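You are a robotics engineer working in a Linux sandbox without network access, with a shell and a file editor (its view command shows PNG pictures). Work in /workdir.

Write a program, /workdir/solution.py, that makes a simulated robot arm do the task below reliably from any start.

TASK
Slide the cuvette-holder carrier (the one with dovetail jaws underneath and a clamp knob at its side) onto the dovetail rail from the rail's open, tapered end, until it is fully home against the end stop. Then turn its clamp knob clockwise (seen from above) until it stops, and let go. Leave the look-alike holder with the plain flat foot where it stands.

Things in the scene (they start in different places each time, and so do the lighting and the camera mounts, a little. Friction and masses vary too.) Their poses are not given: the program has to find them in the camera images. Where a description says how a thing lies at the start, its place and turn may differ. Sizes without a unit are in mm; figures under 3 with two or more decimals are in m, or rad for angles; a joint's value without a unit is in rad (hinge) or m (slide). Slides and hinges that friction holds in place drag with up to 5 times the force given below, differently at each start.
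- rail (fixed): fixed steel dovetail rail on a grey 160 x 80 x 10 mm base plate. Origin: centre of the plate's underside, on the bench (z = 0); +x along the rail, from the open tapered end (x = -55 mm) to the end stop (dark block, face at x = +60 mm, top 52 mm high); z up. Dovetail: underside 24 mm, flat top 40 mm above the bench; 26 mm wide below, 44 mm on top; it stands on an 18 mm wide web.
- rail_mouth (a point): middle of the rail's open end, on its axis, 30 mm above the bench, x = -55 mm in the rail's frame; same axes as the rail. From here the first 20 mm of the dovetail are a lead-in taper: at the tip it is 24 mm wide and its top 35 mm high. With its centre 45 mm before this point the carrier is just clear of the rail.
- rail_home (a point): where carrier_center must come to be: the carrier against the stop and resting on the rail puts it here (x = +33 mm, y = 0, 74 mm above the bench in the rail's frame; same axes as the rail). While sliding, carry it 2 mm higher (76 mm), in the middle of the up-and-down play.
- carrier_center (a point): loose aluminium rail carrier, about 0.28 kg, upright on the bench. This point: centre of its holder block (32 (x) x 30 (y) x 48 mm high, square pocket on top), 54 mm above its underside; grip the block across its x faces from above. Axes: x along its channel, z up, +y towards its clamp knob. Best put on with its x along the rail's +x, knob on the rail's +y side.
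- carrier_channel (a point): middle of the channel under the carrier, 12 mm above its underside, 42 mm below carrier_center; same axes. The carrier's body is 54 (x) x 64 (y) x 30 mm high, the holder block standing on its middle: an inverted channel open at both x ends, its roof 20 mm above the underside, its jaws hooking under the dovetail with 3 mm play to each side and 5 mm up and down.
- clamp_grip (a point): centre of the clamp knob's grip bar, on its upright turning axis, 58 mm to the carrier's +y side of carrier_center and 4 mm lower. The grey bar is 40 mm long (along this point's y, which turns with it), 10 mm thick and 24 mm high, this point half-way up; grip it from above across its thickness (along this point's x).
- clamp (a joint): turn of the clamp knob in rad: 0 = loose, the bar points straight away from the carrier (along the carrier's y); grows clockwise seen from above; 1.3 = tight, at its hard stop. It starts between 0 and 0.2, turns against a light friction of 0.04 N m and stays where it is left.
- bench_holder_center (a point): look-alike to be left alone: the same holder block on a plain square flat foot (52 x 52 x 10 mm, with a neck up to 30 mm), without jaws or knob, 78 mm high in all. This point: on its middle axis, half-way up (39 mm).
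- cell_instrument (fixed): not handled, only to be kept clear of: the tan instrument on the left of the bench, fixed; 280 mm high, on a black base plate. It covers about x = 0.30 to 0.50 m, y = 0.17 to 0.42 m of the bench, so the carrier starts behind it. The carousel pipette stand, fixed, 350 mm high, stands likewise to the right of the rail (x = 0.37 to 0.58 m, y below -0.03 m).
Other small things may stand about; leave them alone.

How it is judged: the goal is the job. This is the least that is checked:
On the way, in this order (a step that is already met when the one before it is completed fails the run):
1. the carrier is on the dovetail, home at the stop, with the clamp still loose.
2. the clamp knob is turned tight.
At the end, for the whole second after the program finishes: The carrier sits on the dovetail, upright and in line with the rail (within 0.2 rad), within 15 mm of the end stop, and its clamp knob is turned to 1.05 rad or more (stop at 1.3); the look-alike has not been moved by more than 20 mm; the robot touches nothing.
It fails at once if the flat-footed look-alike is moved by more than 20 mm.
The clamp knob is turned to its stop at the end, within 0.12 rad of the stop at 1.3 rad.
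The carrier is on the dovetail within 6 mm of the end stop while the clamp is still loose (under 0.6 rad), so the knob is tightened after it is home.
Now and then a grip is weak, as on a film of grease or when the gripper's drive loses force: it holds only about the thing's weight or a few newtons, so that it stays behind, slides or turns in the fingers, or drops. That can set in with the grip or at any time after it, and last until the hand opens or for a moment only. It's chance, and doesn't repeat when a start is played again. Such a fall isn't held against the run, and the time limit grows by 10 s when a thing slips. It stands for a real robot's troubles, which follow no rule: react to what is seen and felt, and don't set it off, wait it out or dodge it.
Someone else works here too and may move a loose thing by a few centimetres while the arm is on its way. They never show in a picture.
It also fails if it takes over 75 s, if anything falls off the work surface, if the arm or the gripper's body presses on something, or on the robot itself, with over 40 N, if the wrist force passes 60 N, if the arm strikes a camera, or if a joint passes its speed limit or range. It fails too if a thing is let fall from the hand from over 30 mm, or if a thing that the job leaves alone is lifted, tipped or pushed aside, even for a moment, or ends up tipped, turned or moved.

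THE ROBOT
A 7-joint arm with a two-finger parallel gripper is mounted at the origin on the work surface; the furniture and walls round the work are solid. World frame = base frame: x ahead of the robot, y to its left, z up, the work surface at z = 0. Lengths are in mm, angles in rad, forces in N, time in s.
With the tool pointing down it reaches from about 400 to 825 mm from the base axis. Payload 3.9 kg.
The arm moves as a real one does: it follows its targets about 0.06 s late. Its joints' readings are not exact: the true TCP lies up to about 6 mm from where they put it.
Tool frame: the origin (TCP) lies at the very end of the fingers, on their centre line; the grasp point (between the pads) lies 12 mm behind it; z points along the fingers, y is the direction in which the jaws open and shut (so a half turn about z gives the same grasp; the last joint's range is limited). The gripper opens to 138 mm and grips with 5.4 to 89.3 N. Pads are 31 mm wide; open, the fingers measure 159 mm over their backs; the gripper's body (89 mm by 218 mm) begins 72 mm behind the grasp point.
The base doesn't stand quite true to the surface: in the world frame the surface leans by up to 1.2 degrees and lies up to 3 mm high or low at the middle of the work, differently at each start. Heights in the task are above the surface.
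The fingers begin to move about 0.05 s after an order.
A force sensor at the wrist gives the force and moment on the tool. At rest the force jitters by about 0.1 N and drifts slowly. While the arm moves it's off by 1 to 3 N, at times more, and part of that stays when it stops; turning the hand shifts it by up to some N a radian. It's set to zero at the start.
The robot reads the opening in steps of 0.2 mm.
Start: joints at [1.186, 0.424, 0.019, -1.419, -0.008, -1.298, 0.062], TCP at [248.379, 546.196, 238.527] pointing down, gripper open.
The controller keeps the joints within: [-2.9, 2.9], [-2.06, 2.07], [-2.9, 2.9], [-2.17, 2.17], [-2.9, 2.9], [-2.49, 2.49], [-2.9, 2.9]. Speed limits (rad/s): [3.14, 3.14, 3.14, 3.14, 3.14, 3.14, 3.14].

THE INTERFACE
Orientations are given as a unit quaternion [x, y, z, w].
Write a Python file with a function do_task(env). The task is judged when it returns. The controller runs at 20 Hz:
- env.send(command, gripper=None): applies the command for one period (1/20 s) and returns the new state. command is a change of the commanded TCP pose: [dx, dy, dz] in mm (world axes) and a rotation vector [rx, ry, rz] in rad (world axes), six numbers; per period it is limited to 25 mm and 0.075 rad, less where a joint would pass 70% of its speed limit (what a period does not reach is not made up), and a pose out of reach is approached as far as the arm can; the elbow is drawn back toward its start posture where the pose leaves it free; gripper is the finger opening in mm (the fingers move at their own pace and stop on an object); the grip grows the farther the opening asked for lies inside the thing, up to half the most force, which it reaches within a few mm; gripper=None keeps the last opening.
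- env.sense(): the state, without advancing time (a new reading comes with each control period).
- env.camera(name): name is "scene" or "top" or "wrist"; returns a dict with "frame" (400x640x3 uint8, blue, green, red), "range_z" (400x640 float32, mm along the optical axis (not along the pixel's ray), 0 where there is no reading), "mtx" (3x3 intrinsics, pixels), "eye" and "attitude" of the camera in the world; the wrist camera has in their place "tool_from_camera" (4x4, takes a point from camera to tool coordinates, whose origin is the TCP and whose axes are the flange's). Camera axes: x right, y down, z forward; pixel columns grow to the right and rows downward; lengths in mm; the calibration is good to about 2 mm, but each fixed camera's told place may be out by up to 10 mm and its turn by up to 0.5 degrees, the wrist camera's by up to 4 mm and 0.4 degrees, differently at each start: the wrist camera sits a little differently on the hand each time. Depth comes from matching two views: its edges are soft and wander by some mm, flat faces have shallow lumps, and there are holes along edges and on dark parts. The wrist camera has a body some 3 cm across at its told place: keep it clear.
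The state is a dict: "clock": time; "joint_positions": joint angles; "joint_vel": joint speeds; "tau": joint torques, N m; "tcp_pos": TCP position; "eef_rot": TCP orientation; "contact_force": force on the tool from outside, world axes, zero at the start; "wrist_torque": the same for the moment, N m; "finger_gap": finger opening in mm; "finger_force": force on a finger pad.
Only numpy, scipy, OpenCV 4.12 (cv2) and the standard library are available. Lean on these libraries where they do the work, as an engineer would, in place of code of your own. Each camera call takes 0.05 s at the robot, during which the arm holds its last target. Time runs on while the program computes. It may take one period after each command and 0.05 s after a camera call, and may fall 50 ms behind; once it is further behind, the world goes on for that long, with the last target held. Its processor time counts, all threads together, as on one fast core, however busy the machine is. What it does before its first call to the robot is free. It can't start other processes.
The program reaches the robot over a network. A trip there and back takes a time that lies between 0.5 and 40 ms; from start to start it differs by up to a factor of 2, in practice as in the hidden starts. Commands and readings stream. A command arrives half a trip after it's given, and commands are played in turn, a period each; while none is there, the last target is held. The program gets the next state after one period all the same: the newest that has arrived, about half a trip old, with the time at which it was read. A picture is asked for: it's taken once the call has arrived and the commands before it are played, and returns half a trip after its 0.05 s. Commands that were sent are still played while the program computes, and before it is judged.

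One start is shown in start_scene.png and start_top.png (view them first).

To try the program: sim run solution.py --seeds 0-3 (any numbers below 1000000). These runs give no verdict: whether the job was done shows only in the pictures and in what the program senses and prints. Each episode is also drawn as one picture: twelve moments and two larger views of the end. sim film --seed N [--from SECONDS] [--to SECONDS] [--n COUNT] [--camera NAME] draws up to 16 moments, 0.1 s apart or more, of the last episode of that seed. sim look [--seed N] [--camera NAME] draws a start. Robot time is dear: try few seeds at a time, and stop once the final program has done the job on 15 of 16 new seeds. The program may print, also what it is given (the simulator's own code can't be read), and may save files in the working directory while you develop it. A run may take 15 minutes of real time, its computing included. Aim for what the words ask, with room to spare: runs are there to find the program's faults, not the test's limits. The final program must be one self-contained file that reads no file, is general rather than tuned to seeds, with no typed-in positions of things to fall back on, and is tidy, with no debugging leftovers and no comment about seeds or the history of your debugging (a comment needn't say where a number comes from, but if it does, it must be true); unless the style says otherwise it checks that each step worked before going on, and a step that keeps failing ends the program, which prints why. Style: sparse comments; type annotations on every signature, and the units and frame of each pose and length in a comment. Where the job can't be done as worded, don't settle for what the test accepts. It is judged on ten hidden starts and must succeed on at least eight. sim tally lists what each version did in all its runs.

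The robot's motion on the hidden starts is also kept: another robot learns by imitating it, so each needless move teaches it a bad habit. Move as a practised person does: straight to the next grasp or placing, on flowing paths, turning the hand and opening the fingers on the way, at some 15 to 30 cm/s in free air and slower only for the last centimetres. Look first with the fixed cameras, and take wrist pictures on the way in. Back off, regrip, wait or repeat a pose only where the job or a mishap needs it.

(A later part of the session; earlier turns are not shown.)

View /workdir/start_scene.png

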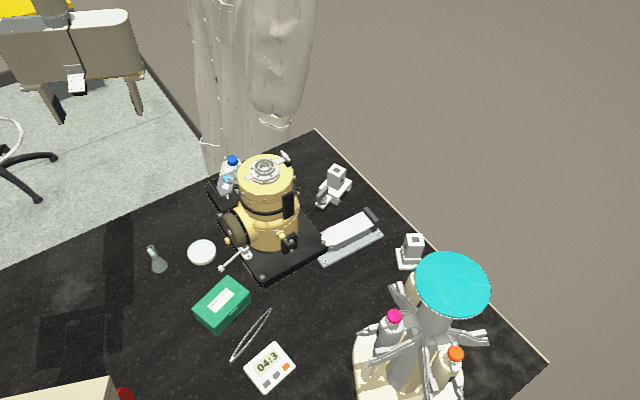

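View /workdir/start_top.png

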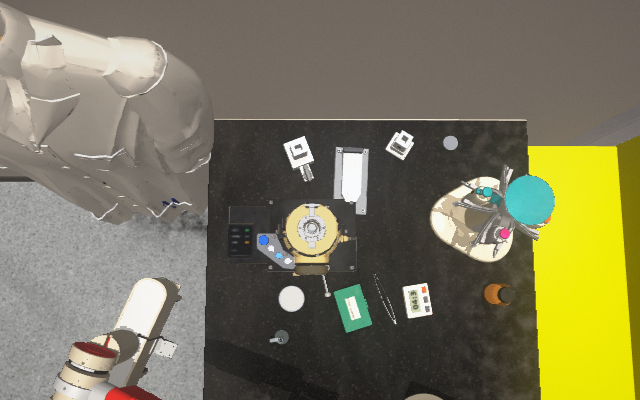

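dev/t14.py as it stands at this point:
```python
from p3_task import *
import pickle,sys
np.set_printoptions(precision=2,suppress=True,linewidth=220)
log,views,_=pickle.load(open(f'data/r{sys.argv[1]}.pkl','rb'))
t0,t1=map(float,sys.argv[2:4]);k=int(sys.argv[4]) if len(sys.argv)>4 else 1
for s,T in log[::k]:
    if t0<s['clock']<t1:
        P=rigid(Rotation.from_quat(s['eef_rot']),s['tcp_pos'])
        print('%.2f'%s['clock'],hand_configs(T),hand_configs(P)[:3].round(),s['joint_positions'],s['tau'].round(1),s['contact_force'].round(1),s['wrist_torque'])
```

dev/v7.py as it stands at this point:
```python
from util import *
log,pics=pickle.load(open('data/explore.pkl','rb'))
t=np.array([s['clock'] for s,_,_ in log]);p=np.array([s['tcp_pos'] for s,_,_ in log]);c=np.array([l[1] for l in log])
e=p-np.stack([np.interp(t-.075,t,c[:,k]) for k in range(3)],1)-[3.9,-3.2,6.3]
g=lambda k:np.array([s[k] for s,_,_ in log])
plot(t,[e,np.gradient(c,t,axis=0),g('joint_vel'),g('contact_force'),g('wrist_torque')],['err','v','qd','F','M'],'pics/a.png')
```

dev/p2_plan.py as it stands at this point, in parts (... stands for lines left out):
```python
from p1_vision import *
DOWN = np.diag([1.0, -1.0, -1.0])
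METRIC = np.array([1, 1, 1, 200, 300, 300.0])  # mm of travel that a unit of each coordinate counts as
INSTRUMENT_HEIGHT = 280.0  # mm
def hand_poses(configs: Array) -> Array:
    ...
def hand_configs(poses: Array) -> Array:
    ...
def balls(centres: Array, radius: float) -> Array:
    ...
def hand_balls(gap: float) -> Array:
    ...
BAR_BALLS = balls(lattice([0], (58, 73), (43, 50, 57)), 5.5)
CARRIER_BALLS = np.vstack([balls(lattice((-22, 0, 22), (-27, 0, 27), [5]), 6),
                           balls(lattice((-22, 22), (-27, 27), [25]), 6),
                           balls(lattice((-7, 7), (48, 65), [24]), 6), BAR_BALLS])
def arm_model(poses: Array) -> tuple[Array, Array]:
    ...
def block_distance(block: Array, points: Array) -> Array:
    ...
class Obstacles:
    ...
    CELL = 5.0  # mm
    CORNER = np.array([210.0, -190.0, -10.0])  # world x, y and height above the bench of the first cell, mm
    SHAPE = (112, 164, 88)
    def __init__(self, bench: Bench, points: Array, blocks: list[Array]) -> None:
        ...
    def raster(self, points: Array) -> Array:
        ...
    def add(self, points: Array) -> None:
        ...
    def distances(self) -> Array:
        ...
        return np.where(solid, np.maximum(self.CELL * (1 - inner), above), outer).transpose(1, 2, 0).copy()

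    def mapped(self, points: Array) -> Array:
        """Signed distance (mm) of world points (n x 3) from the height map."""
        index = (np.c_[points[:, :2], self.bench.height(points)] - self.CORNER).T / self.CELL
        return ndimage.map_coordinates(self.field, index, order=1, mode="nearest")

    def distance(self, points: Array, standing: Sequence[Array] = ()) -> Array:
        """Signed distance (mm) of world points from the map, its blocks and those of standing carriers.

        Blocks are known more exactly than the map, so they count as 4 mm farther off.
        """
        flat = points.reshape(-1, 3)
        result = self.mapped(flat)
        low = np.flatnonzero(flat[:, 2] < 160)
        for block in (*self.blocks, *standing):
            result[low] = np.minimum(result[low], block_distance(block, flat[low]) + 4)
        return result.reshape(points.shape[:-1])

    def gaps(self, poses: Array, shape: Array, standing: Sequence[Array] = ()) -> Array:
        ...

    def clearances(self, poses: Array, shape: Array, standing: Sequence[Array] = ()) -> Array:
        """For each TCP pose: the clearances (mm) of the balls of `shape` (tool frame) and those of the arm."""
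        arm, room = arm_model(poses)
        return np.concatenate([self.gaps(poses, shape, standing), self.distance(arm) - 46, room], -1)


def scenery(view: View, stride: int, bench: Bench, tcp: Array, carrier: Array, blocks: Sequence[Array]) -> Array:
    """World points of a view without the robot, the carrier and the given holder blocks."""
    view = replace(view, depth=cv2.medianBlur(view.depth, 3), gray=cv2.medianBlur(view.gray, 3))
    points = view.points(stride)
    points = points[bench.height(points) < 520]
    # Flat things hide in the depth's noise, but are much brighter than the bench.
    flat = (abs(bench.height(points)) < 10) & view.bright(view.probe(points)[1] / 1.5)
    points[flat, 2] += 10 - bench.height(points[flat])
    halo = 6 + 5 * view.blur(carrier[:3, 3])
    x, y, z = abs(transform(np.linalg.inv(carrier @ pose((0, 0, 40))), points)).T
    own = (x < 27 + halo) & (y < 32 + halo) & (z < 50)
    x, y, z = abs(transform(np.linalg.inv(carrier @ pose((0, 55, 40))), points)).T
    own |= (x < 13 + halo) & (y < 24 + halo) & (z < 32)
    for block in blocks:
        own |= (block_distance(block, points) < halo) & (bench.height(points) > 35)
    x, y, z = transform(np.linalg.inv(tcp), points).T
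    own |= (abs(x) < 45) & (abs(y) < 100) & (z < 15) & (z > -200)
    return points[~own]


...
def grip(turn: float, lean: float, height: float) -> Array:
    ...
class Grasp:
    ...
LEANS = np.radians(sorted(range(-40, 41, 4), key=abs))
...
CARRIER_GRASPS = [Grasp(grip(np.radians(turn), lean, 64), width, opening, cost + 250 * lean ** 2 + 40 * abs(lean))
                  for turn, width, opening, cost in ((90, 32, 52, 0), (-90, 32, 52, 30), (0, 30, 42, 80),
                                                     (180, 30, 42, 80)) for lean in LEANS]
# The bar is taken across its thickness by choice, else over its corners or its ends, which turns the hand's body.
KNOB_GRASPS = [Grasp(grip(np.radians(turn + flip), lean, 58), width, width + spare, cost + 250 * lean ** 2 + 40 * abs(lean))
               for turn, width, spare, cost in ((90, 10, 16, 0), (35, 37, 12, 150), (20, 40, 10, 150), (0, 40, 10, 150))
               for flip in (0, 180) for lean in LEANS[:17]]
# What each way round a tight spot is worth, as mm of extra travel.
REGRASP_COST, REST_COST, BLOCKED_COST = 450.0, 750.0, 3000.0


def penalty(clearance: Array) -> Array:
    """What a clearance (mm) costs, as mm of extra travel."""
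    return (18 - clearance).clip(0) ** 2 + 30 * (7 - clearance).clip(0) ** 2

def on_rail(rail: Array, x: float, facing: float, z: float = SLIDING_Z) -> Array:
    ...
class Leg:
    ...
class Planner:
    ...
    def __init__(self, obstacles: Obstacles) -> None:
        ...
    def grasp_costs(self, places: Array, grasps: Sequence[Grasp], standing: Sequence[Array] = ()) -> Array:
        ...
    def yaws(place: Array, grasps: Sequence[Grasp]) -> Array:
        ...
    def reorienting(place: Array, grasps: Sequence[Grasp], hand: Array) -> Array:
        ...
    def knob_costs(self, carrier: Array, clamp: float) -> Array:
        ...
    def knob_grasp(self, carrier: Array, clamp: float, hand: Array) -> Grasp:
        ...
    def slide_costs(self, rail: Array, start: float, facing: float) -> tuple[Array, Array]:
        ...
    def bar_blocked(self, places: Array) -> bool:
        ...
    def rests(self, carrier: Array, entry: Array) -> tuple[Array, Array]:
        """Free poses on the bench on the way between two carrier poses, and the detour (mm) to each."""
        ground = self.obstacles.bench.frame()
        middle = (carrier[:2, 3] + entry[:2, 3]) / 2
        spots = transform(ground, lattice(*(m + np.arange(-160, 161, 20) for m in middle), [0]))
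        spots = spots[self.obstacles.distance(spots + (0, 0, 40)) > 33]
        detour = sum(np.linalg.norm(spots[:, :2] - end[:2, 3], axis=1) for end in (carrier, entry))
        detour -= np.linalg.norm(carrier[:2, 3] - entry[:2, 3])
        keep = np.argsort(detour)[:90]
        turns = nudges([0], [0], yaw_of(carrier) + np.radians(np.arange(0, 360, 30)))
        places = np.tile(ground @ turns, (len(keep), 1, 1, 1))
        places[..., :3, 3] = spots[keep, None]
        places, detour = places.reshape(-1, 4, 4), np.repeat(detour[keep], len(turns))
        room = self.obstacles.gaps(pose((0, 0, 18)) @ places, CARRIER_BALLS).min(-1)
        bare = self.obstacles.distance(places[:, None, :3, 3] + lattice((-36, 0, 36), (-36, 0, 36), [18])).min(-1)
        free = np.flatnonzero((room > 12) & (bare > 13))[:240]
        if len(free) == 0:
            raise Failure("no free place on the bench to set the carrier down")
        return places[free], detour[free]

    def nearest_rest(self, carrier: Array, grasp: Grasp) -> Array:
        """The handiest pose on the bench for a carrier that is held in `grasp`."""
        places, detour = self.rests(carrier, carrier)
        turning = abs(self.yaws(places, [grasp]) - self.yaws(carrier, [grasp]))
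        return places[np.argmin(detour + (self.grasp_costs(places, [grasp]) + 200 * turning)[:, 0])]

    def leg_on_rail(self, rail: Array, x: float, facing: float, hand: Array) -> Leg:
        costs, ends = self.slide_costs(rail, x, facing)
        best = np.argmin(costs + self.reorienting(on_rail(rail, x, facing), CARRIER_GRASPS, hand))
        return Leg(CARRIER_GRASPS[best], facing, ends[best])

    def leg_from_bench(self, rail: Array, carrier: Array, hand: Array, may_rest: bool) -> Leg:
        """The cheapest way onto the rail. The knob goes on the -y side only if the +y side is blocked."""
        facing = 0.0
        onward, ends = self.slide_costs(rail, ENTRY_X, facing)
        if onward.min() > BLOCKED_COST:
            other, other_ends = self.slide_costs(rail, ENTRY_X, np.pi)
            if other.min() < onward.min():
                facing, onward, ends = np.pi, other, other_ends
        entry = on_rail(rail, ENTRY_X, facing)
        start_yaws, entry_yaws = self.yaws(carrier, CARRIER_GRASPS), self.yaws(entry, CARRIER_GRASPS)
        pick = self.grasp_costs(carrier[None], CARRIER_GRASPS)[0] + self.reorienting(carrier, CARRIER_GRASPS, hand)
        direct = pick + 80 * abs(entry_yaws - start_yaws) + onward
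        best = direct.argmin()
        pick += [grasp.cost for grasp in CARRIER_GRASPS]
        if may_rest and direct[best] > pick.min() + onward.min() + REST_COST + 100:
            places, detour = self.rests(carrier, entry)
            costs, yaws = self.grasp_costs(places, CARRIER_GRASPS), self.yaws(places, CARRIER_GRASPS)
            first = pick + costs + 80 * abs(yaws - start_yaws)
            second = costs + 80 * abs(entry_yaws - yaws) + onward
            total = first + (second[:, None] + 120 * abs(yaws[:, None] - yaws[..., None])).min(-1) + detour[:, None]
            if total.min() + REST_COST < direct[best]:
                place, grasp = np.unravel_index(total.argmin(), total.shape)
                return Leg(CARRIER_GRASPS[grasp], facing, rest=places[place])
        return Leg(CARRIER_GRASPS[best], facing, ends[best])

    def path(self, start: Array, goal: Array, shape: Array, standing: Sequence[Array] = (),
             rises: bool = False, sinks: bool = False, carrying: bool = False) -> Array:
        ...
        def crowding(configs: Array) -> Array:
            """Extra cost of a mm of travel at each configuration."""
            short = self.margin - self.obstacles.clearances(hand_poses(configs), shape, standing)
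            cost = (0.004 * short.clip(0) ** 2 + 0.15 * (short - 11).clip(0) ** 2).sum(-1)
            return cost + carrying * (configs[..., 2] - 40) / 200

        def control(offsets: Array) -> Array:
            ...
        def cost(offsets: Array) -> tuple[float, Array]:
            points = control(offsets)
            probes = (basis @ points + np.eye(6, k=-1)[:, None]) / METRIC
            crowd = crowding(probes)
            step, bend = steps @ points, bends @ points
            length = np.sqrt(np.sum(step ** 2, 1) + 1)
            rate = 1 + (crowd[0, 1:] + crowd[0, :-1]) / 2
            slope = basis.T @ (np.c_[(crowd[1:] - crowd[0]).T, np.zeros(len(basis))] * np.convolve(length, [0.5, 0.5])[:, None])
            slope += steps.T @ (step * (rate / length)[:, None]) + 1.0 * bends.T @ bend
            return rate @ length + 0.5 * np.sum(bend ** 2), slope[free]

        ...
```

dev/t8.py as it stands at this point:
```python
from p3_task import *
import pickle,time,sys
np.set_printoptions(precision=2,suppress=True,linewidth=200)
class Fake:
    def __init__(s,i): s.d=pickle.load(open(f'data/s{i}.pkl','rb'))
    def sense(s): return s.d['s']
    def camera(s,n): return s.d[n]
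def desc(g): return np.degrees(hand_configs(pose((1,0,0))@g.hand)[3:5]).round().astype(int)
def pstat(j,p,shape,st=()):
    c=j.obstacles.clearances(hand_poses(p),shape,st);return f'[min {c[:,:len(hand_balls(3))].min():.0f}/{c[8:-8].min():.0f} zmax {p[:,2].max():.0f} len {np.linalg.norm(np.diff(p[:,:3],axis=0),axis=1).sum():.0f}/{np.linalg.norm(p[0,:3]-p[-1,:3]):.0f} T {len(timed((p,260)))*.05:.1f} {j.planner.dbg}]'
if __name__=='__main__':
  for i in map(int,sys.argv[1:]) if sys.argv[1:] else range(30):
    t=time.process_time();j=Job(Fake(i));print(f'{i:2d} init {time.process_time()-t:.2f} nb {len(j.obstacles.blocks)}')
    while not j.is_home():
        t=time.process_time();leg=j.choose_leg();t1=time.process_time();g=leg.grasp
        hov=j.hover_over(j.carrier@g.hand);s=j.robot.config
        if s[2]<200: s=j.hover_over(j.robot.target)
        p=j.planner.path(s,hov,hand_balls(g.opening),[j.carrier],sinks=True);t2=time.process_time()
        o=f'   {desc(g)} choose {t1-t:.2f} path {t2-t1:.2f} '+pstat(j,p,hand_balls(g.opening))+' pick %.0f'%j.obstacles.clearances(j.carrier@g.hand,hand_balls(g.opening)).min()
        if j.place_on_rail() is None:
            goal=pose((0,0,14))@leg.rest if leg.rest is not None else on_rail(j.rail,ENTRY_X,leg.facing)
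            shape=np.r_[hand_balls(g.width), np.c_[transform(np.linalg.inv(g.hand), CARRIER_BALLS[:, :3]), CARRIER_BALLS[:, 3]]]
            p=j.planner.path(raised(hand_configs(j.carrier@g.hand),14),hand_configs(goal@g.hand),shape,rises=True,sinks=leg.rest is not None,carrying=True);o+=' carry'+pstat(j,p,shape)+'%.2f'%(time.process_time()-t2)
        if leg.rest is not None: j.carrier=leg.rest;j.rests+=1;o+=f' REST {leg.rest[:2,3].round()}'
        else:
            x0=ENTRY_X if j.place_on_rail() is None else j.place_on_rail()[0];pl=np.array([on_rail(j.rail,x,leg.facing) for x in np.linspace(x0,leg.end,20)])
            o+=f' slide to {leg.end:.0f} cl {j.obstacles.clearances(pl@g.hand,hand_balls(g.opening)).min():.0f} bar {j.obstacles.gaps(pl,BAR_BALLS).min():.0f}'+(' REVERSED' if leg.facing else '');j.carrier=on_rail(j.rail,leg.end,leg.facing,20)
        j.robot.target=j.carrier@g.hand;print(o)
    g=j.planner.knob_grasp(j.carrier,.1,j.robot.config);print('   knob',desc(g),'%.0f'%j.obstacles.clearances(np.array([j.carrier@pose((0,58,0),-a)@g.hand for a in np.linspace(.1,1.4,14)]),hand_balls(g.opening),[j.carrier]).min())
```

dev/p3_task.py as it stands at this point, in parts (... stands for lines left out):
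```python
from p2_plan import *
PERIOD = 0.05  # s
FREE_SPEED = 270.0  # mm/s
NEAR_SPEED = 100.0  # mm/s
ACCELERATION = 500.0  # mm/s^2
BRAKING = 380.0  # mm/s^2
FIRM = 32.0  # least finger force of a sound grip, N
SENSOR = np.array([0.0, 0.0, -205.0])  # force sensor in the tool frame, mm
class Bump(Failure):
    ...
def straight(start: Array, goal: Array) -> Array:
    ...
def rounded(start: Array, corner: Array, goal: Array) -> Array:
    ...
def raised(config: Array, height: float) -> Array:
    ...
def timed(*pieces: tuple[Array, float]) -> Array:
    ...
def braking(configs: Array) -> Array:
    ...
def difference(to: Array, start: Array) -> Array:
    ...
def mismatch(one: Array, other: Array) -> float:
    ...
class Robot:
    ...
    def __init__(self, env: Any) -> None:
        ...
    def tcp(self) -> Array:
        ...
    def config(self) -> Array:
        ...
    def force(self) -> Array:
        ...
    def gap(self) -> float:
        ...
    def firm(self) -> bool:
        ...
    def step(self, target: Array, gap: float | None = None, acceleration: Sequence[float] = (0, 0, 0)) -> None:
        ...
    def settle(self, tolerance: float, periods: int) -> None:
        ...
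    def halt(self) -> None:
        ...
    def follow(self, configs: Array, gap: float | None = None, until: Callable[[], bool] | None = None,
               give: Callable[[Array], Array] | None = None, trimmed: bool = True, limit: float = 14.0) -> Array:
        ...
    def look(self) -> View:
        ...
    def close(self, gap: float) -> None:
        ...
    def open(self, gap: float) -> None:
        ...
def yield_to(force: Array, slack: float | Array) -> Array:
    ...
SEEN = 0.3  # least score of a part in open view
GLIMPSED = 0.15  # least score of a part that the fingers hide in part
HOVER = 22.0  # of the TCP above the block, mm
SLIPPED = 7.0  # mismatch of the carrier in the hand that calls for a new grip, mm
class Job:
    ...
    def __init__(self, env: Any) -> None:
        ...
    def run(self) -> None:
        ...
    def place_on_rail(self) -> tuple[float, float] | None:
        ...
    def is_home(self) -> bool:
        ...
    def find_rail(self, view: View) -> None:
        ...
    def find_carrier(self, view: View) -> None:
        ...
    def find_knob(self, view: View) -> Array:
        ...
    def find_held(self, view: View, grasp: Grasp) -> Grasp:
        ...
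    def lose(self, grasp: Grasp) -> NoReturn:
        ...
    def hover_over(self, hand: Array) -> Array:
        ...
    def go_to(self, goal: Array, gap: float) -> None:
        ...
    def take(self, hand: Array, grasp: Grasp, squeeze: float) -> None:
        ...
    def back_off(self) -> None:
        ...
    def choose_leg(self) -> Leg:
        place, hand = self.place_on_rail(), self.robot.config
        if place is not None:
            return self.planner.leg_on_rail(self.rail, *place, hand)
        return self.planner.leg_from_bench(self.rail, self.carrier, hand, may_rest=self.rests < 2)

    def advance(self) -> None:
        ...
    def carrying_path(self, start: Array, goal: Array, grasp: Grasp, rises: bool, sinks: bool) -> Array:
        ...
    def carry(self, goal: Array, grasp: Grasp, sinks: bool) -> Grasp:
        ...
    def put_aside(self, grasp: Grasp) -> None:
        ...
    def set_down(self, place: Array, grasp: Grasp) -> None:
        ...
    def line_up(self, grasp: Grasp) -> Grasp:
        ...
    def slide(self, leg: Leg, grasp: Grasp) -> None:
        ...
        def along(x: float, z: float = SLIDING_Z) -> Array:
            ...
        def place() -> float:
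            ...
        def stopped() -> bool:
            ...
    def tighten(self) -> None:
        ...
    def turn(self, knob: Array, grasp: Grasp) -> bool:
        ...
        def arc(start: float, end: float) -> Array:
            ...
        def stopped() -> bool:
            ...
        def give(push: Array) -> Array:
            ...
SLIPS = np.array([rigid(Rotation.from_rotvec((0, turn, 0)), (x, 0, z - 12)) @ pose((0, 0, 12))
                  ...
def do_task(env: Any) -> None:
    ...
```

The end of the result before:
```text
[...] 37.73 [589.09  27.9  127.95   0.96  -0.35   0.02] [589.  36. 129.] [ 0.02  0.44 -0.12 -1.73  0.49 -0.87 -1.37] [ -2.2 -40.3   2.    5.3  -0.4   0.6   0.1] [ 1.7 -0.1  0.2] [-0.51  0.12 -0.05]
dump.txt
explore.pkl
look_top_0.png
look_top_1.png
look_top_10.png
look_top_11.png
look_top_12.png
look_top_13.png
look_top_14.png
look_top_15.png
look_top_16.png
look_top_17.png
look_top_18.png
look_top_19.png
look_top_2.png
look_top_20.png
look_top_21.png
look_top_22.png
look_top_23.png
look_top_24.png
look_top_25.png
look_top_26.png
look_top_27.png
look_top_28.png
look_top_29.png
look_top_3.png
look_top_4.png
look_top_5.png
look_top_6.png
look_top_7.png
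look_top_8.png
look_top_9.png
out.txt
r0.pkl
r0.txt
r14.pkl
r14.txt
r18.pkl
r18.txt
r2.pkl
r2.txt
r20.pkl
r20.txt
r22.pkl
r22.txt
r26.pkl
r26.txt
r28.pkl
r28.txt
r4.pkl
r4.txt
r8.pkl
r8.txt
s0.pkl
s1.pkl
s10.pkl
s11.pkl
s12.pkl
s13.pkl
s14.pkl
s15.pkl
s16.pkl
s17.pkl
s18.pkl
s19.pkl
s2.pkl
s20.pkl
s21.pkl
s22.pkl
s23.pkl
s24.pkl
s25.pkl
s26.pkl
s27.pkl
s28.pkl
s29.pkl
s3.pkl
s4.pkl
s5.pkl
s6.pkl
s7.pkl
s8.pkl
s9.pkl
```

```bash
cd /workdir; export OMP_NUM_THREADS=1; cat > dev/t15.py <<'E'
from p3_task import *
import pickle,sys
np.set_printoptions(precision=1,suppress=True,linewidth=220)
class Fake:
    def __init__(s,d): s.d=d
    def sense(s): return s.d['s']
    def camera(s,n): return s.d[n]
log,views,shots=pickle.load(open(f'data/r{sys.argv[1]}.pkl','rb'))
j=Job(Fake(shots))
t0,t1=map(float,sys.argv[2:4]);k=int(sys.argv[4]) if len(sys.argv)>4 else 1
print([b[:3,3] for b in j.obstacles.blocks], j.rail[:3,3])
for s,T in log[::k]:
    if t0<s['clock']<t1:
        P=rigid(Rotation.from_quat(s['eef_rot']),s['tcp_pos']);B=hand_balls(s['finger_gap'])
        c=j.obstacles.clearances(P,B);i=c.argmin()
        print('%.2f'%s['clock'],P[:3,3],'%.0f'%c.min(),i,len(B),(B[i],transform(P,B[i,:3])) if i<len(B) else '',s['contact_force'],s['wrist_torque'],s['finger_gap'],s['finger_force'])
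h=j.obstacles.heights
im=cv2.applyColorMap((h.clip(0,380)/1.5).astype(np.uint8),cv2.COLORMAP_TURBO)[::-1,::-1];im=cv2.resize(im,None,fx=7,fy=7,interpolation=cv2.INTER_NEAREST)
for x in range(300,760,100): cv2.putText(im,str(x),(0,int((111.5-(x-210)/5)*7)),0,.5,(255,255,255))
for y in range(-100,600,100): cv2.putText(im,'|'+str(y),(int((163.5-(y+190)/5)*7),775),0,.5,(255,255,255))
cv2.imwrite('pics/a.png',im)
E
python dev/t15.py 22 14.9 15.7; python dev/t15.py 4 24.8 25.5 2;python dev/t15.py 4 36.8 37.3
```

View /workdir/pics/a.png

```text
[array([602. , 311.8,  -0.1])] [548.1  86.6   1.5]
14.95 [419.8  83.6  54.6] 5 66 75 (array([  18.,   96., -125.,   13.]), array([423.9, 183.4, 177.8])) [ 0.1 -0.4 -0.4] [-0.   0.1  0. ] 42.07599999999999 0.0
15.00 [419.7  83.6  54.3] 5 66 75 (array([  18.,   96., -125.,   13.]), array([423.8, 183.4, 177.6])) [ 0.3 -0.3 -0.1] [0.  0.1 0. ] 42.07599999999999 0.0
15.05 [419.8  83.6  54.4] 5 66 75 (array([  18.,   96., -125.,   13.]), array([423.8, 183.4, 177.6])) [ 0.3 -0.2  0.2] [ 0.   0.1 -0. ] 42.07599999999999 0.0
15.10 [419.6  83.6  54.3] 5 66 75 (array([  18.,   96., -125.,   13.]), array([423.6, 183.4, 177.6])) [ 0.1 -0.2  0.1] [0.  0.1 0. ] 37.523 0.0
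15.15 [419.5  83.6  54.3] 5 66 75 (array([  18.,   96., -125.,   13.]), array([423.6, 183.4, 177.6])) [ 1.3 -1.5 -3.8] [-0.2  0.1 -0. ] 29.83 44.64862883090973
15.20 [419.5  83.6  54.3] 5 66 75 (array([  18.,   96., -125.,   13.]), array([423.5, 183.4, 177.5])) [ 1.1 -0.3  0.3] [-0.  0.  0.] 29.83 44.64882731437683
15.41 [419.5  83.6  54.2] 5 66 75 (array([  18.,   96., -125.,   13.]), array([423.4, 183.4, 177.5])) [ 1.1 -0.2  1.7] [-0. -0. -0.] 29.987 12.489039190113544
15.46 [419.4  83.6  54.2] 5 66 75 (array([  18.,   96., -125.,   13.]), array([423.3, 183.4, 177.5])) [ 1.1 -0.1  0.8] [ 0.1 -0.   0. ] 29.987 11.81502040475607
15.51 [419.4  83.6  54.1] 5 54 75 (array([ 18.,  96., -99.,  13.]), array([424.8, 182.8, 151.5])) [1.1 0.3 1.6] [ 0. -0.  0.] 29.987 11.737918518483639
15.56 [418.4  83.5  53.7] 5 81 75  [ 0.6  0.1 -0.2] [0. 0. 0.] 34.382999999999996 0.0
15.61 [417.8  83.3  53.6] 5 81 75  [-1.7 -0.7  0.8] [-0.   0.3 -0. ] 39.407 0.0
[array([506.2,  57.5,   2.1])] [561.8 166.1   0.9]
24.82 [497.3 153.1 109.7] 2 82 75  [ 2.  -1.1 -2.4] [-0.2 -0.8  0. ] 29.83 44.63887318968773
24.92 [484.8 164.2  98. ] 0 82 75  [ 0.1 -0.4 -4.6] [-0.1 -0.7  0. ] 29.83 44.63943265378475
25.02 [474.8 176.4  88.2] -1 52 75 (array([ 18.,  48., -99.,  13.]), array([500.9, 221.9, 186.5])) [ 1.1 -2.2 -4. ] [-0.1 -0.8 -0. ] 29.83 44.63995099067688
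25.12 [466.5 188.4  81. ] -11 52 75 (array([ 18.,  48., -99.,  13.]), array([491.8, 234.5, 179.3])) [ 1.3  0.6 -4.7] [-0.1 -0.8  0. ] 29.83 44.63956072926521
25.22 [461.2 196.3  76.7] -20 12 75 (array([10.5, 19.9, -5. ,  6. ]), array([455.3, 216.8,  85.3])) [ 0.8  2.7 -3.7] [ 0.2 -0.7 -0.1] 29.83 44.642580673098564
25.32 [461.1 193.   74. ] -24 12 75 (array([10.5, 19.9, -5. ,  6. ]), array([455.3, 213.7,  82.6])) [ 0.5  1.2 -4.4] [ 0.1 -0.7 -0.1] 29.83 44.64036449790001
25.42 [463.9 184.   72.6] -16 12 75 (array([10.5, 19.9, -5. ,  6. ]), array([458.2, 204.8,  80.9])) [ 2.8 -1.2 -4.8] [-0.2 -1.   0.1] 29.83 44.63847152888775
[array([506.2,  57.5,   2.1])] [561.8 166.1   0.9]
36.83 [572.2  51.2 153.1] 34 69 75 (array([ -43.,   -5., -108.,   17.]), array([540.5, -19.7, 239.7])) [-0.2  0.3 -3.1] [-0.6  0.2  0. ] 29.83 44.64487172663212
36.88 [574.4  47.1 147.5] 32 69 75 (array([ -43.,   -5., -108.,   17.]), array([539.5, -22.3, 234.1])) [ 0.4  0.9 -3.7] [-0.6  0.2  0. ] 29.83 44.64550070464611
36.92 [576.6  43.1 141.2] 29 69 75 (array([ -43.,   -5., -108.,   17.]), array([538.9, -24.7, 227.8])) [-1.2  0.2 -4.5] [-0.7  0.4  0. ] 29.83 44.645991548895836
36.98 [580.1  39.3 135.2] 28 69 75 (array([ -43.,   -5., -108.,   17.]), array([539.6, -26.9, 221.9])) [ 1.1  0.5 -4.6] [-0.6  0.3  0. ] 29.83 44.64648596942425
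37.02 [584.2  35.5 129.6] 27 69 75 (array([ -43.,   -5., -108.,   17.]), array([541.2, -29.1, 216.3])) [ 0.3  0.1 -4. ] [-0.6  0.3  0. ] 29.83 44.64696027338505
37.08 [588.1  31.8 124.1] 27 69 75 (array([ -43.,   -5., -108.,   17.]), array([543.1, -31.5, 210.8])) [ 1.5  1.  -5.3] [-0.6  0.3  0. ] 29.83 44.64745916426182
37.12 [591.4  29.1 120.5] 26 69 75 (array([ -43.,   -5., -108.,   17.]), array([544.4, -32.8, 207. ])) [-4.7 -2.9 16. ] [1.  1.9 0.5] 29.83 44.957073256373405
37.17 [595.1  28.4 119. ] 28 69 75 (array([ -43.,   -5., -108.,   17.]), array([546.5, -32.9, 205.1])) [ 4.3  0.4 17. ] [1.7 0.8 0. ] 29.987 45.25993287563324
37.23 [592.7  29.2 120.7] 27 69 75 (array([ -43.,   -5., -108.,   17.]), array([544.8, -32.6, 206.8])) [ 1.3  2.4 -8.9] [-0.4 -0.  -0.1] 29.83 44.52940329909325
37.27 [589.   30.5 124. ] 26 69 75 (array([ -43.,   -5., -108.,   17.]), array([542.4, -31.9, 210.5])) [-2.6 -0.2 -1.5] [-0.6  0.4  0. ] 29.83 44.533066526055336
```

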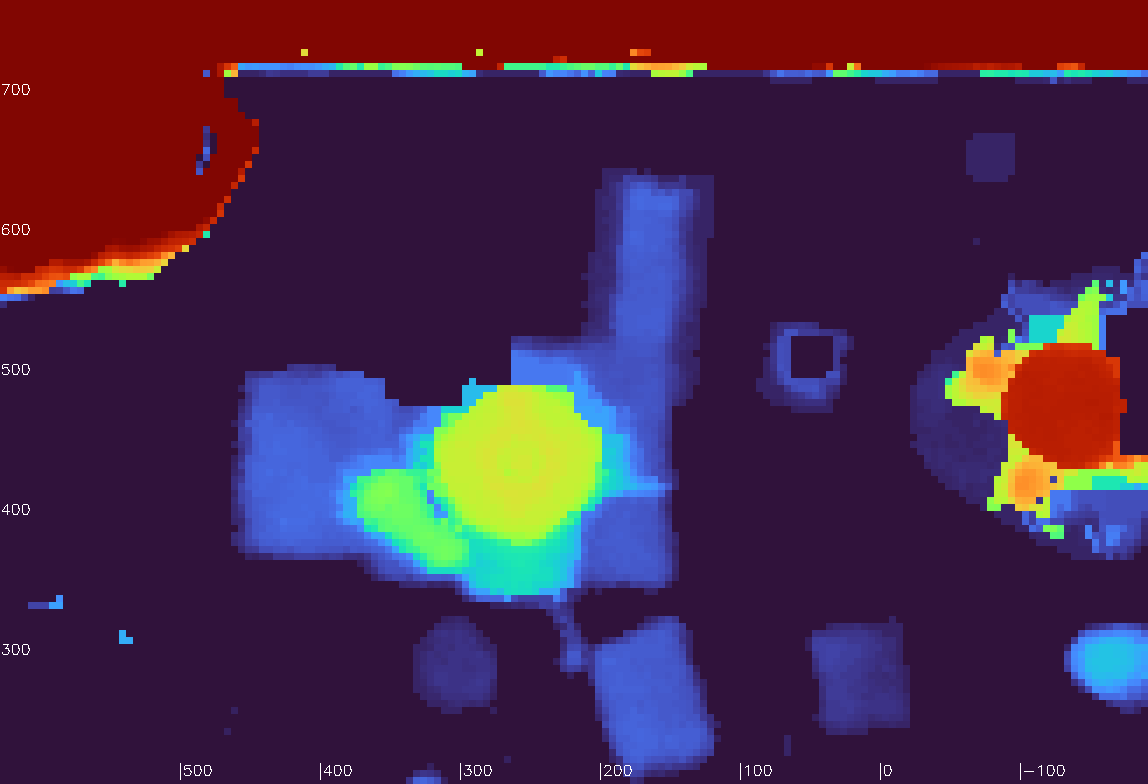

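```bash
cd /workdir/dev; cat ed.py; cp p2_plan.py p2_old.py; cp p3_task.py p3_old.py; python - <<'E'
from ed import Ed
r=Ed('p2_plan.py')
r.between('    def distance(self, points','def scenery','''    def distance(self, points: Array, standing: Sequence[Array] = (), berth: float = -4.0) -> Array:
        """Signed distance (mm) of world points from the map, the look-alike and the blocks of standing carriers.

        Blocks are known more exactly than the map, so they count as 4 mm thinner, unless the look-alike is
        given a wider berth (mm).
        """
        flat = points.reshape(-1, 3)
        result = self.mapped(flat)
        low = np.flatnonzero(flat[:, 2] < 160)
        for blocks, extra in ((self.blocks, berth), (standing, -4.0)):
            for block in blocks:
                result[low] = np.minimum(result[low], block_distance(block, flat[low]) - extra)
        return result.reshape(points.shape[:-1])

    def gaps(self, poses: Array, shape: Array, standing: Sequence[Array] = (), berth: float = -4.0) -> Array:
        """Clearance (mm) of each ball of `shape`, at each of the poses."""
        centres = shape[:, :3] @ np.swapaxes(poses[..., :3, :3], -1, -2) + poses[..., None, :3, 3]
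        return self.distance(centres, standing, berth) - shape[:, 3]

    def clearances(self, poses: Array, shape: Array, standing: Sequence[Array] = (), berth: float = -4.0) -> Array:
        """For each TCP pose: the clearances (mm) of the balls of `shape` (tool frame) and those of the arm."""
        arm, room = arm_model(poses)
        return np.concatenate([self.gaps(poses, shape, standing, berth), self.distance(arm) - 46, room], -1)


''')
r('self.obstacles.clearances(hand_poses(configs), shape, standing)','self.obstacles.clearances(hand_poses(configs), shape, standing, berth=10)')
r.between('        spots = spots[self.obstacles.distance(spots + (0, 0, 40)) > 33]','    def leg_on_rail','''        bare = self.obstacles.distance(spots[:, None] + lattice((-36, 0, 36), (-36, 0, 36), [18]), berth=15).min(-1) > 13
        inboard = abs(spots[:, 1]) < max(abs(carrier[1, 3]), abs(entry[1, 3])) + 60
        spots = spots[bare & inboard]
        detour = sum(np.linalg.norm(spots[:, :2] - end[:2, 3], axis=1) for end in (carrier, entry))
        detour -= np.linalg.norm(carrier[:2, 3] - entry[:2, 3])
        keep = np.argsort(detour)[:60]
        turns = nudges([0], [0], yaw_of(carrier) + np.radians(np.arange(0, 360, 30)))
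        places = np.tile(ground @ turns, (len(keep), 1, 1, 1))
        places[..., :3, 3] = spots[keep, None]
        places, detour = places.reshape(-1, 4, 4), np.repeat(detour[keep], len(turns))
        room = self.obstacles.gaps(pose((0, 0, 18)) @ places, CARRIER_BALLS, berth=10).min(-1)
        free = np.flatnonzero(room > 12)[:240]
        return places[free], detour[free]

    def nearest_rest(self, carrier: Array, grasp: Grasp) -> Array:
        """The handiest pose on the bench for a carrier that is held in `grasp`."""
        places, detour = self.rests(carrier, carrier)
        if len(places) == 0:
            raise Failure("no free place on the bench to set the carrier down")
        turning = abs(self.yaws(places, [grasp]) - self.yaws(carrier, [grasp]))
        return places[np.argmin(detour + (self.grasp_costs(places, [grasp]) + 200 * turning)[:, 0])]

''')
r('hand: Array, may_rest: bool) -> Leg:','hand: Array, rested: int) -> Leg:')
r('''        pick = self.grasp_costs(carrier[None]''','''        onward += BLIND_COST * (np.cos(entry_yaws - yaw_of(rail)) < -0.5)
        pick = self.grasp_costs(carrier[None]''')
r.between('        if may_rest and direct','            costs, yaws = self.grasp_costs(places','''        places, detour = self.rests(carrier, entry)
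        rest_cost = REST_COST * 4 ** rested
        if len(places) and direct[best] > pick.min() + onward.min() + rest_cost + 100:
''')
r('if total.min() + REST_COST <','if total.min() + rest_cost <')
r('REGRASP_COST, REST_COST, BLOCKED_COST = 450.0, 750.0, 3000.0','''REGRASP_COST = 450.0  # a second grasp on the rail
REST_COST = 750.0  # setting the carrier down for a better grasp
BLIND_COST = 200.0  # reaching the rail with the camera facing away from it
BLOCKED_COST = 3000.0  # a way in which the knob's bar would meet something''')
r('+ 1.0 * bends.T','+ bends.T')
E
cat > t8.py <<'E'
from p3_task import *
import pickle,time,sys
np.set_printoptions(precision=2,suppress=True,linewidth=200)
class Fake:
    def __init__(s,i): s.d=pickle.load(open(f'data/s{i}.pkl','rb'))
    def sense(s): return s.d['s']
    def camera(s,n): return s.d[n]
def desc(g): return np.degrees(hand_configs(pose((1,0,0))@g.hand)[3:5]).round().astype(int)
def pstat(j,p,shape,st=()):
    H=hand_poses(p);c=j.obstacles.clearances(H,shape,st);n=len(hand_balls(3))
    d=np.r_[0,np.cumsum(np.linalg.norm(np.diff(p*METRIC,axis=0),axis=1))];mid=(d>25)&(d<d[-1]-25)
    if not mid.any(): mid[:]=True
    cen=shape[:,:3]@np.swapaxes(H[:,:3,:3],1,2)+H[:,None,:3,3]
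    la=min([(block_distance(b,cen)-shape[:,3])[mid].min() for b in j.obstacles.blocks]+[99])
    q=transform(np.linalg.inv(j.rail),cen);q=np.maximum(abs(q-(8,0,25))-(55,22,20),0);ra=(np.linalg.norm(q,axis=-1)-shape[:,3])[mid].min()
    return f'[hand {c[mid,:n].min():.0f} load {c[mid,n:len(shape)].min(initial=99):.0f} arm {c[mid,len(shape):-2].min():.0f} jt {c[mid,-2:].min():.0f} LA {la:.0f} rail {ra:.0f} zmax {p[:,2].max():.0f} len {np.linalg.norm(np.diff(p[:,:3],axis=0),axis=1).sum():.0f}/{np.linalg.norm(p[0,:3]-p[-1,:3]):.0f} T {len(timed((p,260)))*.05:.1f}]'
if __name__=='__main__':
  for i in map(int,sys.argv[1:]) if sys.argv[1:] else range(30):
    t=time.process_time();j=Job(Fake(i));print(f'{i:2d} init {time.process_time()-t:.2f} nb {len(j.obstacles.blocks)}')
    while not j.is_home():
        t=time.process_time();leg=j.choose_leg();t1=time.process_time();g=leg.grasp
        hov=j.hover_over(j.carrier@g.hand);s=j.robot.config
        if s[2]<200: s=j.hover_over(j.robot.target)
        p=j.planner.path(s,hov,hand_balls(g.opening),[j.carrier],sinks=True);t2=time.process_time()
        o=f'   {desc(g)} '+pstat(j,p,hand_balls(g.opening))+' pick %.0f'%j.obstacles.clearances(j.carrier@g.hand,hand_balls(g.opening)).min()
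        if j.place_on_rail() is None:
            goal=pose((0,0,14))@leg.rest if leg.rest is not None else on_rail(j.rail,ENTRY_X,leg.facing)
            shape=np.r_[hand_balls(g.width), np.c_[transform(np.linalg.inv(g.hand), CARRIER_BALLS[:, :3]), CARRIER_BALLS[:, 3]]]
            p=j.planner.path(raised(hand_configs(j.carrier@g.hand),14),hand_configs(goal@g.hand),shape,rises=True,sinks=leg.rest is not None,carrying=True);o+='\n        carry'+pstat(j,p,shape)
        if leg.rest is not None: j.carrier=leg.rest;j.rests+=1;o+=f' REST {leg.rest[:2,3].round()}'
        else:
            x0=ENTRY_X if j.place_on_rail() is None else j.place_on_rail()[0];pl=np.array([on_rail(j.rail,x,leg.facing) for x in np.linspace(x0,leg.end,20)])
            o+=f' slide to {leg.end:.0f} cl {j.obstacles.clearances(pl@g.hand,hand_balls(g.opening)).min():.0f} bar {j.obstacles.gaps(pl,BAR_BALLS).min():.0f}'+(' REVERSED' if leg.facing else '');j.carrier=on_rail(j.rail,leg.end,leg.facing,20)
        j.robot.target=j.carrier@g.hand;print(o)
    g=j.planner.knob_grasp(j.carrier,.1,j.robot.config);print('   knob',desc(g),'%.0f'%j.obstacles.clearances(np.array([j.carrier@pose((0,58,0),-a)@g.hand for a in np.linspace(.1,1.4,14)]),hand_balls(g.opening),[j.carrier]).min())
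E
sed -i 's/may_rest=self.rests < 2/self.rests/' p3_task.py; cd ..; export OMP_NUM_THREADS=1 OPENBLAS_NUM_THREADS=1; python dev/t8.py
```

```text
class Ed:
    def __init__(s,f): s.f=f;s.s=open(f).read()
    def __call__(s,a,b):
        assert s.s.count(a)==1,(s.s.count(a),a)
        s.s=s.s.replace(a,b);open(s.f,'w').write(s.s)
    def between(s,a,b,new):
        i=s.s.index(a);j=s.s.index(b,i);s.s=s.s[:i]+new+s.s[j:];open(s.f,'w').write(s.s)
 0 init 0.41 nb 1
   [ 0 -8] [hand 20 load 99 arm 92 jt 195 LA 99 rail 166 zmax 238 len 487/469 T 3.0] pick 20
        carry[hand 14 load 14 arm 99 jt 75 LA 99 rail 10 zmax 119 len 256/201 T 2.0] slide to 33 cl 6 bar 23
   knob [ 35 -20] 6
 1 init 0.29 nb 1
   [90 12] [hand 16 load 99 arm 38 jt 229 LA 99 rail 103 zmax 232 len 467/444 T 2.9] pick 12
        carry[hand 19 load 16 arm 39 jt 231 LA 99 rail 63 zmax 82 len 54/34 T 1.5] REST [581. 251.]
   [ 90 -12] [hand 22 load 99 arm 59 jt 198 LA 99 rail 81 zmax 112 len 23/5 T 1.3] pick 13
        carry[hand 16 load 7 arm 99 jt 109 LA 26 rail 7 zmax 127 len 286/150 T 2.6] slide to -14 cl 13 bar -1
   [ 0 -4] [hand 20 load 99 arm 109 jt 124 LA 74 rail 76 zmax 131 len 38/4 T 2.0] pick 28 slide to 33 cl 18 bar 42
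   knob [20  0] 9
 2 init 0.33 nb 1
   [90  0] [hand 19 load 99 arm 55 jt 163 LA 90 rail 217 zmax 232 len 472/459 T 3.2] pick 14
        carry[hand 18 load 16 arm 67 jt 25 LA 25 rail 11 zmax 165 len 443/313 T 3.3] slide to 33 cl 23 bar 17
   knob [90  0] 17
 3 init 0.34 nb 1
   [90  8] [hand 20 load 99 arm 71 jt 239 LA 99 rail 240 zmax 238 len 286/281 T 2.1] pick 9
        carry[hand 14 load 7 arm 45 jt 9 LA 37 rail 17 zmax 159 len 560/291 T 3.9] slide to 33 cl 8 bar 37 REVERSED
   knob [-180    0] 9
 4 init 0.30 nb 1
   [ 0 16] [hand 17 load 99 arm 23 jt 221 LA 99 rail 99 zmax 238 len 449/379 T 3.1] pick -3
        carry[hand 4 load 9 arm 23 jt 140 LA 99 rail 67 zmax 96 len 147/87 T 2.5] REST [588. 322.]
   [-180   20] [hand 5 load 99 arm 15 jt 142 LA 99 rail 108 zmax 173 len 197/7 T 3.5] pick 7
        carry[hand 4 load -12 arm 5 jt 178 LA 15 rail -4 zmax 125 len 256/187 T 2.8] slide to -4 cl -6 bar 24 REVERSED
   [-180    0] [hand 21 load 99 arm 35 jt 213 LA 87 rail 77 zmax 130 len 31/7 T 1.2] pick 31 slide to 33 cl 17 bar 37 REVERSED
   knob [-90   0] 17
 5 init 0.28 nb 1
   [-180    0] [hand 18 load 99 arm 61 jt 238 LA 55 rail 180 zmax 238 len 488/460 T 2.8] pick 17
        carry[hand 27 load 19 arm 91 jt 221 LA 57 rail 101 zmax 82 len 47/23 T 1.4] REST [581. 238.]
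   [90  4] [hand 25 load 99 arm 75 jt 161 LA 75 rail 139 zmax 111 len 20/1 T 2.0] pick 16
        carry[hand 19 load 15 arm 72 jt 78 LA 81 rail 13 zmax 114 len 280/209 T 3.0] slide to 33 cl 14 bar 34
   knob [90 -4] 11
 6 init 0.36 nb 1
   [ 0 12] [hand 18 load 99 arm 32 jt 213 LA 84 rail 135 zmax 238 len 453/418 T 3.0] pick 2
        carry[hand 13 load 6 arm 47 jt 89 LA 20 rail 15 zmax 130 len 339/256 T 2.5] REST [399.  54.]
   [ 90 -16] [hand 24 load 99 arm 154 jt 21 LA 99 rail 105 zmax 126 len 25/4 T 2.1] pick 13
        carry[hand 43 load 13 arm 44 jt 34 LA 99 rail 14 zmax 102 len 119/93 T 1.5] slide to 33 cl 25 bar -0
   knob [90  0] 7
 7 init 0.28 nb 1
   [-180   -4] [hand 19 load 99 arm 95 jt 219 LA 99 rail 223 zmax 238 len 352/340 T 2.1] pick 15
        carry[hand 28 load 13 arm 75 jt 208 LA 58 rail 161 zmax 89 len 78/63 T 1.5] REST [571. 366.]
   [90 -4] [hand 15 load 99 arm 40 jt 71 LA 94 rail 196 zmax 225 len 257/1 T 2.6] pick 19
        carry[hand 10 load 14 arm 39 jt 17 LA 55 rail 11 zmax 234 len 539/301 T 3.3] slide to 33 cl 12 bar 40 REVERSED
   knob [-90  16] 16
 8 init 0.34 nb 1
   [90 12] [hand 15 load 99 arm 96 jt 85 LA 99 rail 139 zmax 242 len 594/539 T 3.4] pick 6
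        carry[hand 15 load 13 arm 97 jt 57 LA 50 rail 5 zmax 124 len 327/271 T 2.4] slide to 33 cl 14 bar 35
   knob [90  0] 19
 9 init 0.28 nb 1
   [-180    8] [hand 17 load 99 arm 57 jt 260 LA 61 rail 161 zmax 232 len 427/410 T 2.5] pick 15
        carry[hand 25 load 17 arm 57 jt 267 LA 27 rail 30 zmax 79 len 99/84 T 1.4] REST [587. 232.]
   [-90 -12] [hand 18 load 99 arm 54 jt 106 LA 71 rail 62 zmax 113 len 165/3 T 2.2] pick 13
        carry[hand 21 load 17 arm 75 jt 96 LA 59 rail 8 zmax 117 len 208/160 T 1.7] slide to 33 cl 15 bar 40 REVERSED
   knob [-90  -4] 17
10 init 0.27 nb 1
   [-180    4] [hand 25 load 99 arm 103 jt 173 LA 99 rail 292 zmax 232 len 303/300 T 2.1] pick 10
        carry[hand 11 load 8 arm 77 jt 165 LA 22 rail 10 zmax 154 len 413/297 T 3.2] slide to -14 cl 15 bar 44 REVERSED
   [180 -12] [hand 33 load 99 arm 93 jt 175 LA 69 rail 78 zmax 130 len 19/4 T 1.2] pick 27 slide to 33 cl 19 bar 39 REVERSED
   knob [-145  -16] 7
11 init 0.37 nb 1
   [ 0 16] [hand 17 load 99 arm 74 jt 70 LA 69 rail 168 zmax 239 len 584/538 T 3.3] pick 14
        carry[hand 11 load 19 arm 93 jt 78 LA 47 rail 31 zmax 80 len 127/88 T 1.7] REST [623. 161.]
   [-90  -4] [hand 17 load 99 arm 77 jt 122 LA 99 rail 70 zmax 110 len 95/5 T 2.1] pick 23
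        carry[hand 18 load 16 arm 82 jt 33 LA 99 rail 10 zmax 121 len 280/215 T 2.1] slide to 33 cl 18 bar 40 REVERSED
   knob [-90  24] 6
12 init 0.29 nb 1
   [ 0 -8] [hand 20 load 99 arm 92 jt 230 LA 99 rail 259 zmax 235 len 365/361 T 2.1] pick 20
        carry[hand 15 load 12 arm 89 jt 67 LA 26 rail 8 zmax 171 len 425/312 T 2.7] slide to 33 cl 4 bar 19
   knob [ 35 -16] 7
13 init 0.28 nb 1
   [0 0] [hand 20 load 99 arm 77 jt 230 LA 99 rail 236 zmax 232 len 404/395 T 2.3] pick 21
        carry[hand 18 load 11 arm 72 jt 110 LA 26 rail 8 zmax 169 len 385/261 T 2.7] slide to 33 cl 8 bar 8
   knob [ 90 -12] 1
14 init 0.37 nb 1
   [90 -4] [hand 15 load 99 arm 57 jt 82 LA 65 rail 156 zmax 233 len 524/450 T 3.2] pick 12
        carry[hand 15 load 16 arm 68 jt 71 LA 58 rail 12 zmax 122 len 301/240 T 2.1] slide to 33 cl 20 bar 12
   knob [90  0] 8
15 init 0.30 nb 1
   [-180   12] [hand 18 load 99 arm 38 jt 216 LA 51 rail 121 zmax 232 len 494/456 T 3.1] pick 14
        carry[hand 21 load 20 arm 35 jt 218 LA 46 rail 18 zmax 81 len 91/70 T 1.8] REST [590. 179.]
   [90 -8] [hand 22 load 99 arm 39 jt 153 LA 79 rail 74 zmax 114 len 24/3 T 2.1] pick 30
        carry[hand 18 load 10 arm 99 jt 52 LA 79 rail 3 zmax 127 len 261/169 T 2.9] slide to 33 cl 17 bar 2
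   knob [90  0] 8
16 init 0.29 nb 1
   [180 -24] [hand 16 load 99 arm 21 jt 36 LA 98 rail 152 zmax 246 len 538/444 T 3.2] pick 10
        carry[hand 26 load 10 arm 11 jt 36 LA 36 rail 34 zmax 128 len 217/157 T 2.1] REST [470.  85.]
   [180 -12] [hand 47 load 99 arm 103 jt 59 LA 99 rail 88 zmax 124 len 15/4 T 1.0] pick 46
        carry[hand 13 load 18 arm 91 jt 50 LA 85 rail 18 zmax 101 len 92/62 T 2.5] slide to 33 cl 4 bar 38 REVERSED
   knob [-145  -16] 2
17 init 0.33 nb 1
   [0 4] [hand 18 load 99 arm 154 jt 90 LA 99 rail 115 zmax 239 len 595/487 T 4.0] pick 11
        carry[hand 19 load 15 arm 139 jt 87 LA 99 rail 25 zmax 87 len 115/100 T 2.3] slide to -14 cl 6 bar 46
   [  0 -16] [hand 27 load 99 arm 87 jt 143 LA 99 rail 78 zmax 134 len 24/5 T 1.2] pick 20 slide to 33 cl 20 bar 44
   knob [ 35 -28] 4
18 init 0.36 nb 1
   [  0 -32] [hand 14 load 99 arm 34 jt 69 LA 80 rail 143 zmax 259 len 555/424 T 3.3] pick 3
        carry[hand 9 load -6 arm 25 jt 66 LA 50 rail 37 zmax 193 len 304/109 T 2.9] REST [600. 166.]
   [90 -4] [hand 20 load 99 arm 55 jt 56 LA 99 rail 76 zmax 121 len 79/10 T 2.1] pick 19
        carry[hand 21 load 15 arm 61 jt 29 LA 99 rail 10 zmax 128 len 260/188 T 2.2] slide to 33 cl 21 bar 2
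   knob [90  0] 5
19 init 0.28 nb 1
   [-180    0] [hand 19 load 99 arm 66 jt 200 LA 82 rail 114 zmax 232 len 474/458 T 3.0] pick 26
        carry[hand 28 load 22 arm 86 jt 191 LA 99 rail 55 zmax 80 len 60/45 T 1.1] REST [599. 306.]
   [90  4] [hand 16 load 99 arm 53 jt 39 LA 99 rail 142 zmax 218 len 250/2 T 2.5] pick 18
        carry[hand 10 load 0 arm 80 jt 25 LA 99 rail 1 zmax 160 len 387/214 T 2.7] slide to 33 cl 3 bar 41 REVERSED
   knob [-180    0] 9
20 init 0.31 nb 1
   [90  8] [hand 9 load 99 arm 45 jt 140 LA 99 rail 59 zmax 249 len 666/454 T 4.2] pick -9
        carry[hand 9 load 4 arm 96 jt 31 LA 99 rail 5 zmax 187 len 362/137 T 3.6] slide to 33 cl 19 bar 43
   knob [20 12] 8
21 init 0.27 nb 0
   [90 20] [hand 16 load 99 arm 15 jt 260 LA 99 rail 170 zmax 232 len 434/379 T 2.8] pick -2
        carry[hand 8 load -0 arm 4 jt 54 LA 99 rail 43 zmax 245 len 571/280 T 3.9] REST [402.  43.]
   [90 -8] [hand 25 load 99 arm 154 jt 32 LA 99 rail 90 zmax 120 len 20/7 T 1.4] pick 5
        carry[hand 32 load 12 arm 123 jt 27 LA 99 rail 16 zmax 97 len 102/84 T 1.2] slide to 33 cl 11 bar 2
   knob [90  0] 10
22 init 0.28 nb 0
   [-180   12] [hand 13 load 99 arm 44 jt 219 LA 99 rail 72 zmax 238 len 567/460 T 3.6] pick -10
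        carry[hand 12 load 2 arm 62 jt 88 LA 99 rail 3 zmax 161 len 327/155 T 2.9] REST [403.  76.]
   [90 -4] [hand 21 load 99 arm 154 jt 31 LA 99 rail 91 zmax 113 len 27/3 T 2.1] pick 19
        carry[hand 19 load 16 arm 154 jt 20 LA 99 rail 11 zmax 92 len 87/61 T 3.5] slide to 33 cl 25 bar 17
   knob [90  0] 11
23 init 0.35 nb 1
   [ 0 12] [hand 18 load 99 arm 42 jt 248 LA 99 rail 166 zmax 230 len 363/331 T 2.6] pick 2
        carry[hand 18 load 6 arm 33 jt 198 LA 62 rail 1 zmax 127 len 309/189 T 2.5] slide to -14 cl 6 bar 1
   [ 0 -8] [hand 25 load 99 arm 63 jt 185 LA 99 rail 78 zmax 144 len 26/4 T 1.2] pick 28 slide to 33 cl 18 bar 43
   knob [ 35 -20] 6
24 init 0.28 nb 1
   [-180    4] [hand 17 load 99 arm 67 jt 246 LA 99 rail 143 zmax 232 len 413/399 T 2.4] pick 13
        carry[hand 16 load 15 arm 60 jt 32 LA 25 rail 15 zmax 160 len 478/264 T 3.0] REST [392.  88.]
   [-90 -32] [hand 18 load 99 arm 42 jt 21 LA 87 rail 95 zmax 122 len 68/10 T 2.2] pick 8
        carry[hand 23 load -1 arm 10 jt 26 LA 61 rail 21 zmax 114 len 141/86 T 1.9] slide to 33 cl 2 bar 17 REVERSED
   knob [-90 -16] 19
25 init 0.29 nb 1
   [ 90 -16] [hand 18 load 99 arm 29 jt 24 LA 80 rail 157 zmax 247 len 545/472 T 3.2] pick 14
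        carry[hand 9 load -1 arm 6 jt 25 LA 21 rail 5 zmax 128 len 320/206 T 3.0] slide to 33 cl 7 bar 42
   knob [90 -8] 19
26 init 0.32 nb 1
   [ 90 -12] [hand 17 load 99 arm 50 jt 26 LA 75 rail 216 zmax 239 len 482/414 T 3.2] pick 10
        carry[hand 21 load 10 arm 24 jt 29 LA 23 rail 9 zmax 132 len 342/269 T 2.6] slide to -4 cl 9 bar 41
   [ 0 -8] [hand 25 load 99 arm 88 jt 117 LA 99 rail 76 zmax 133 len 27/3 T 2.0] pick 14 slide to 33 cl 14 bar 45
   knob [ 35 -12] 9
27 init 0.25 nb 1
   [-90   0] [hand 19 load 99 arm 82 jt 23 LA 99 rail 212 zmax 235 len 353/349 T 3.5] pick 6
        carry[hand 10 load 7 arm 51 jt 17 LA 56 rail 14 zmax 232 len 503/237 T 3.2] slide to -14 cl 15 bar -3
   [  0 -12] [hand 27 load 99 arm 95 jt 105 LA 77 rail 75 zmax 139 len 22/4 T 2.0] pick 26 slide to 33 cl 26 bar 12
   knob [ 35 -20] -1
28 init 0.27 nb 1
   [-180   -4] [hand 18 load 99 arm 73 jt 239 LA 99 rail 158 zmax 232 len 417/407 T 2.6] pick 6
        carry[hand 16 load 17 arm 18 jt 19 LA 99 rail 54 zmax 93 len 143/17 T 2.9] REST [594. 362.]
   [-180   24] [hand 21 load 99 arm 42 jt 16 LA 99 rail 152 zmax 119 len 29/8 T 1.4] pick 9
        carry[hand 5 load -21 arm 8 jt 52 LA 37 rail -5 zmax 156 len 431/220 T 3.5] slide to -14 cl -13 bar 35 REVERSED
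   [-180    0] [hand 26 load 99 arm 30 jt 202 LA 99 rail 77 zmax 132 len 29/8 T 1.4] pick 23 slide to 33 cl 23 bar 40 REVERSED
   knob [-90   0] 20
29 init 0.34 nb 1
   [90 12] [hand 19 load 99 arm 34 jt 239 LA 99 rail 128 zmax 232 len 388/369 T 2.5] pick 4
        carry[hand 11 load 9 arm 34 jt 78 LA 24 rail 25 zmax 175 len 509/262 T 3.3] REST [391.  85.]
   [0 8] [hand 19 load 99 arm 154 jt 47 LA 79 rail 158 zmax 120 len 61/3 T 2.0] pick 20
        carry[hand 17 load 1 arm 105 jt 44 LA 20 rail -2 zmax 141 len 231/148 T 2.1] slide to -14 cl 1 bar -1
   [  0 -12] [hand 27 load 99 arm 75 jt 184 LA 99 rail 78 zmax 138 len 20/4 T 1.2] pick 29 slide to 33 cl 26 bar 40
   knob [ 35 -20] 6
```

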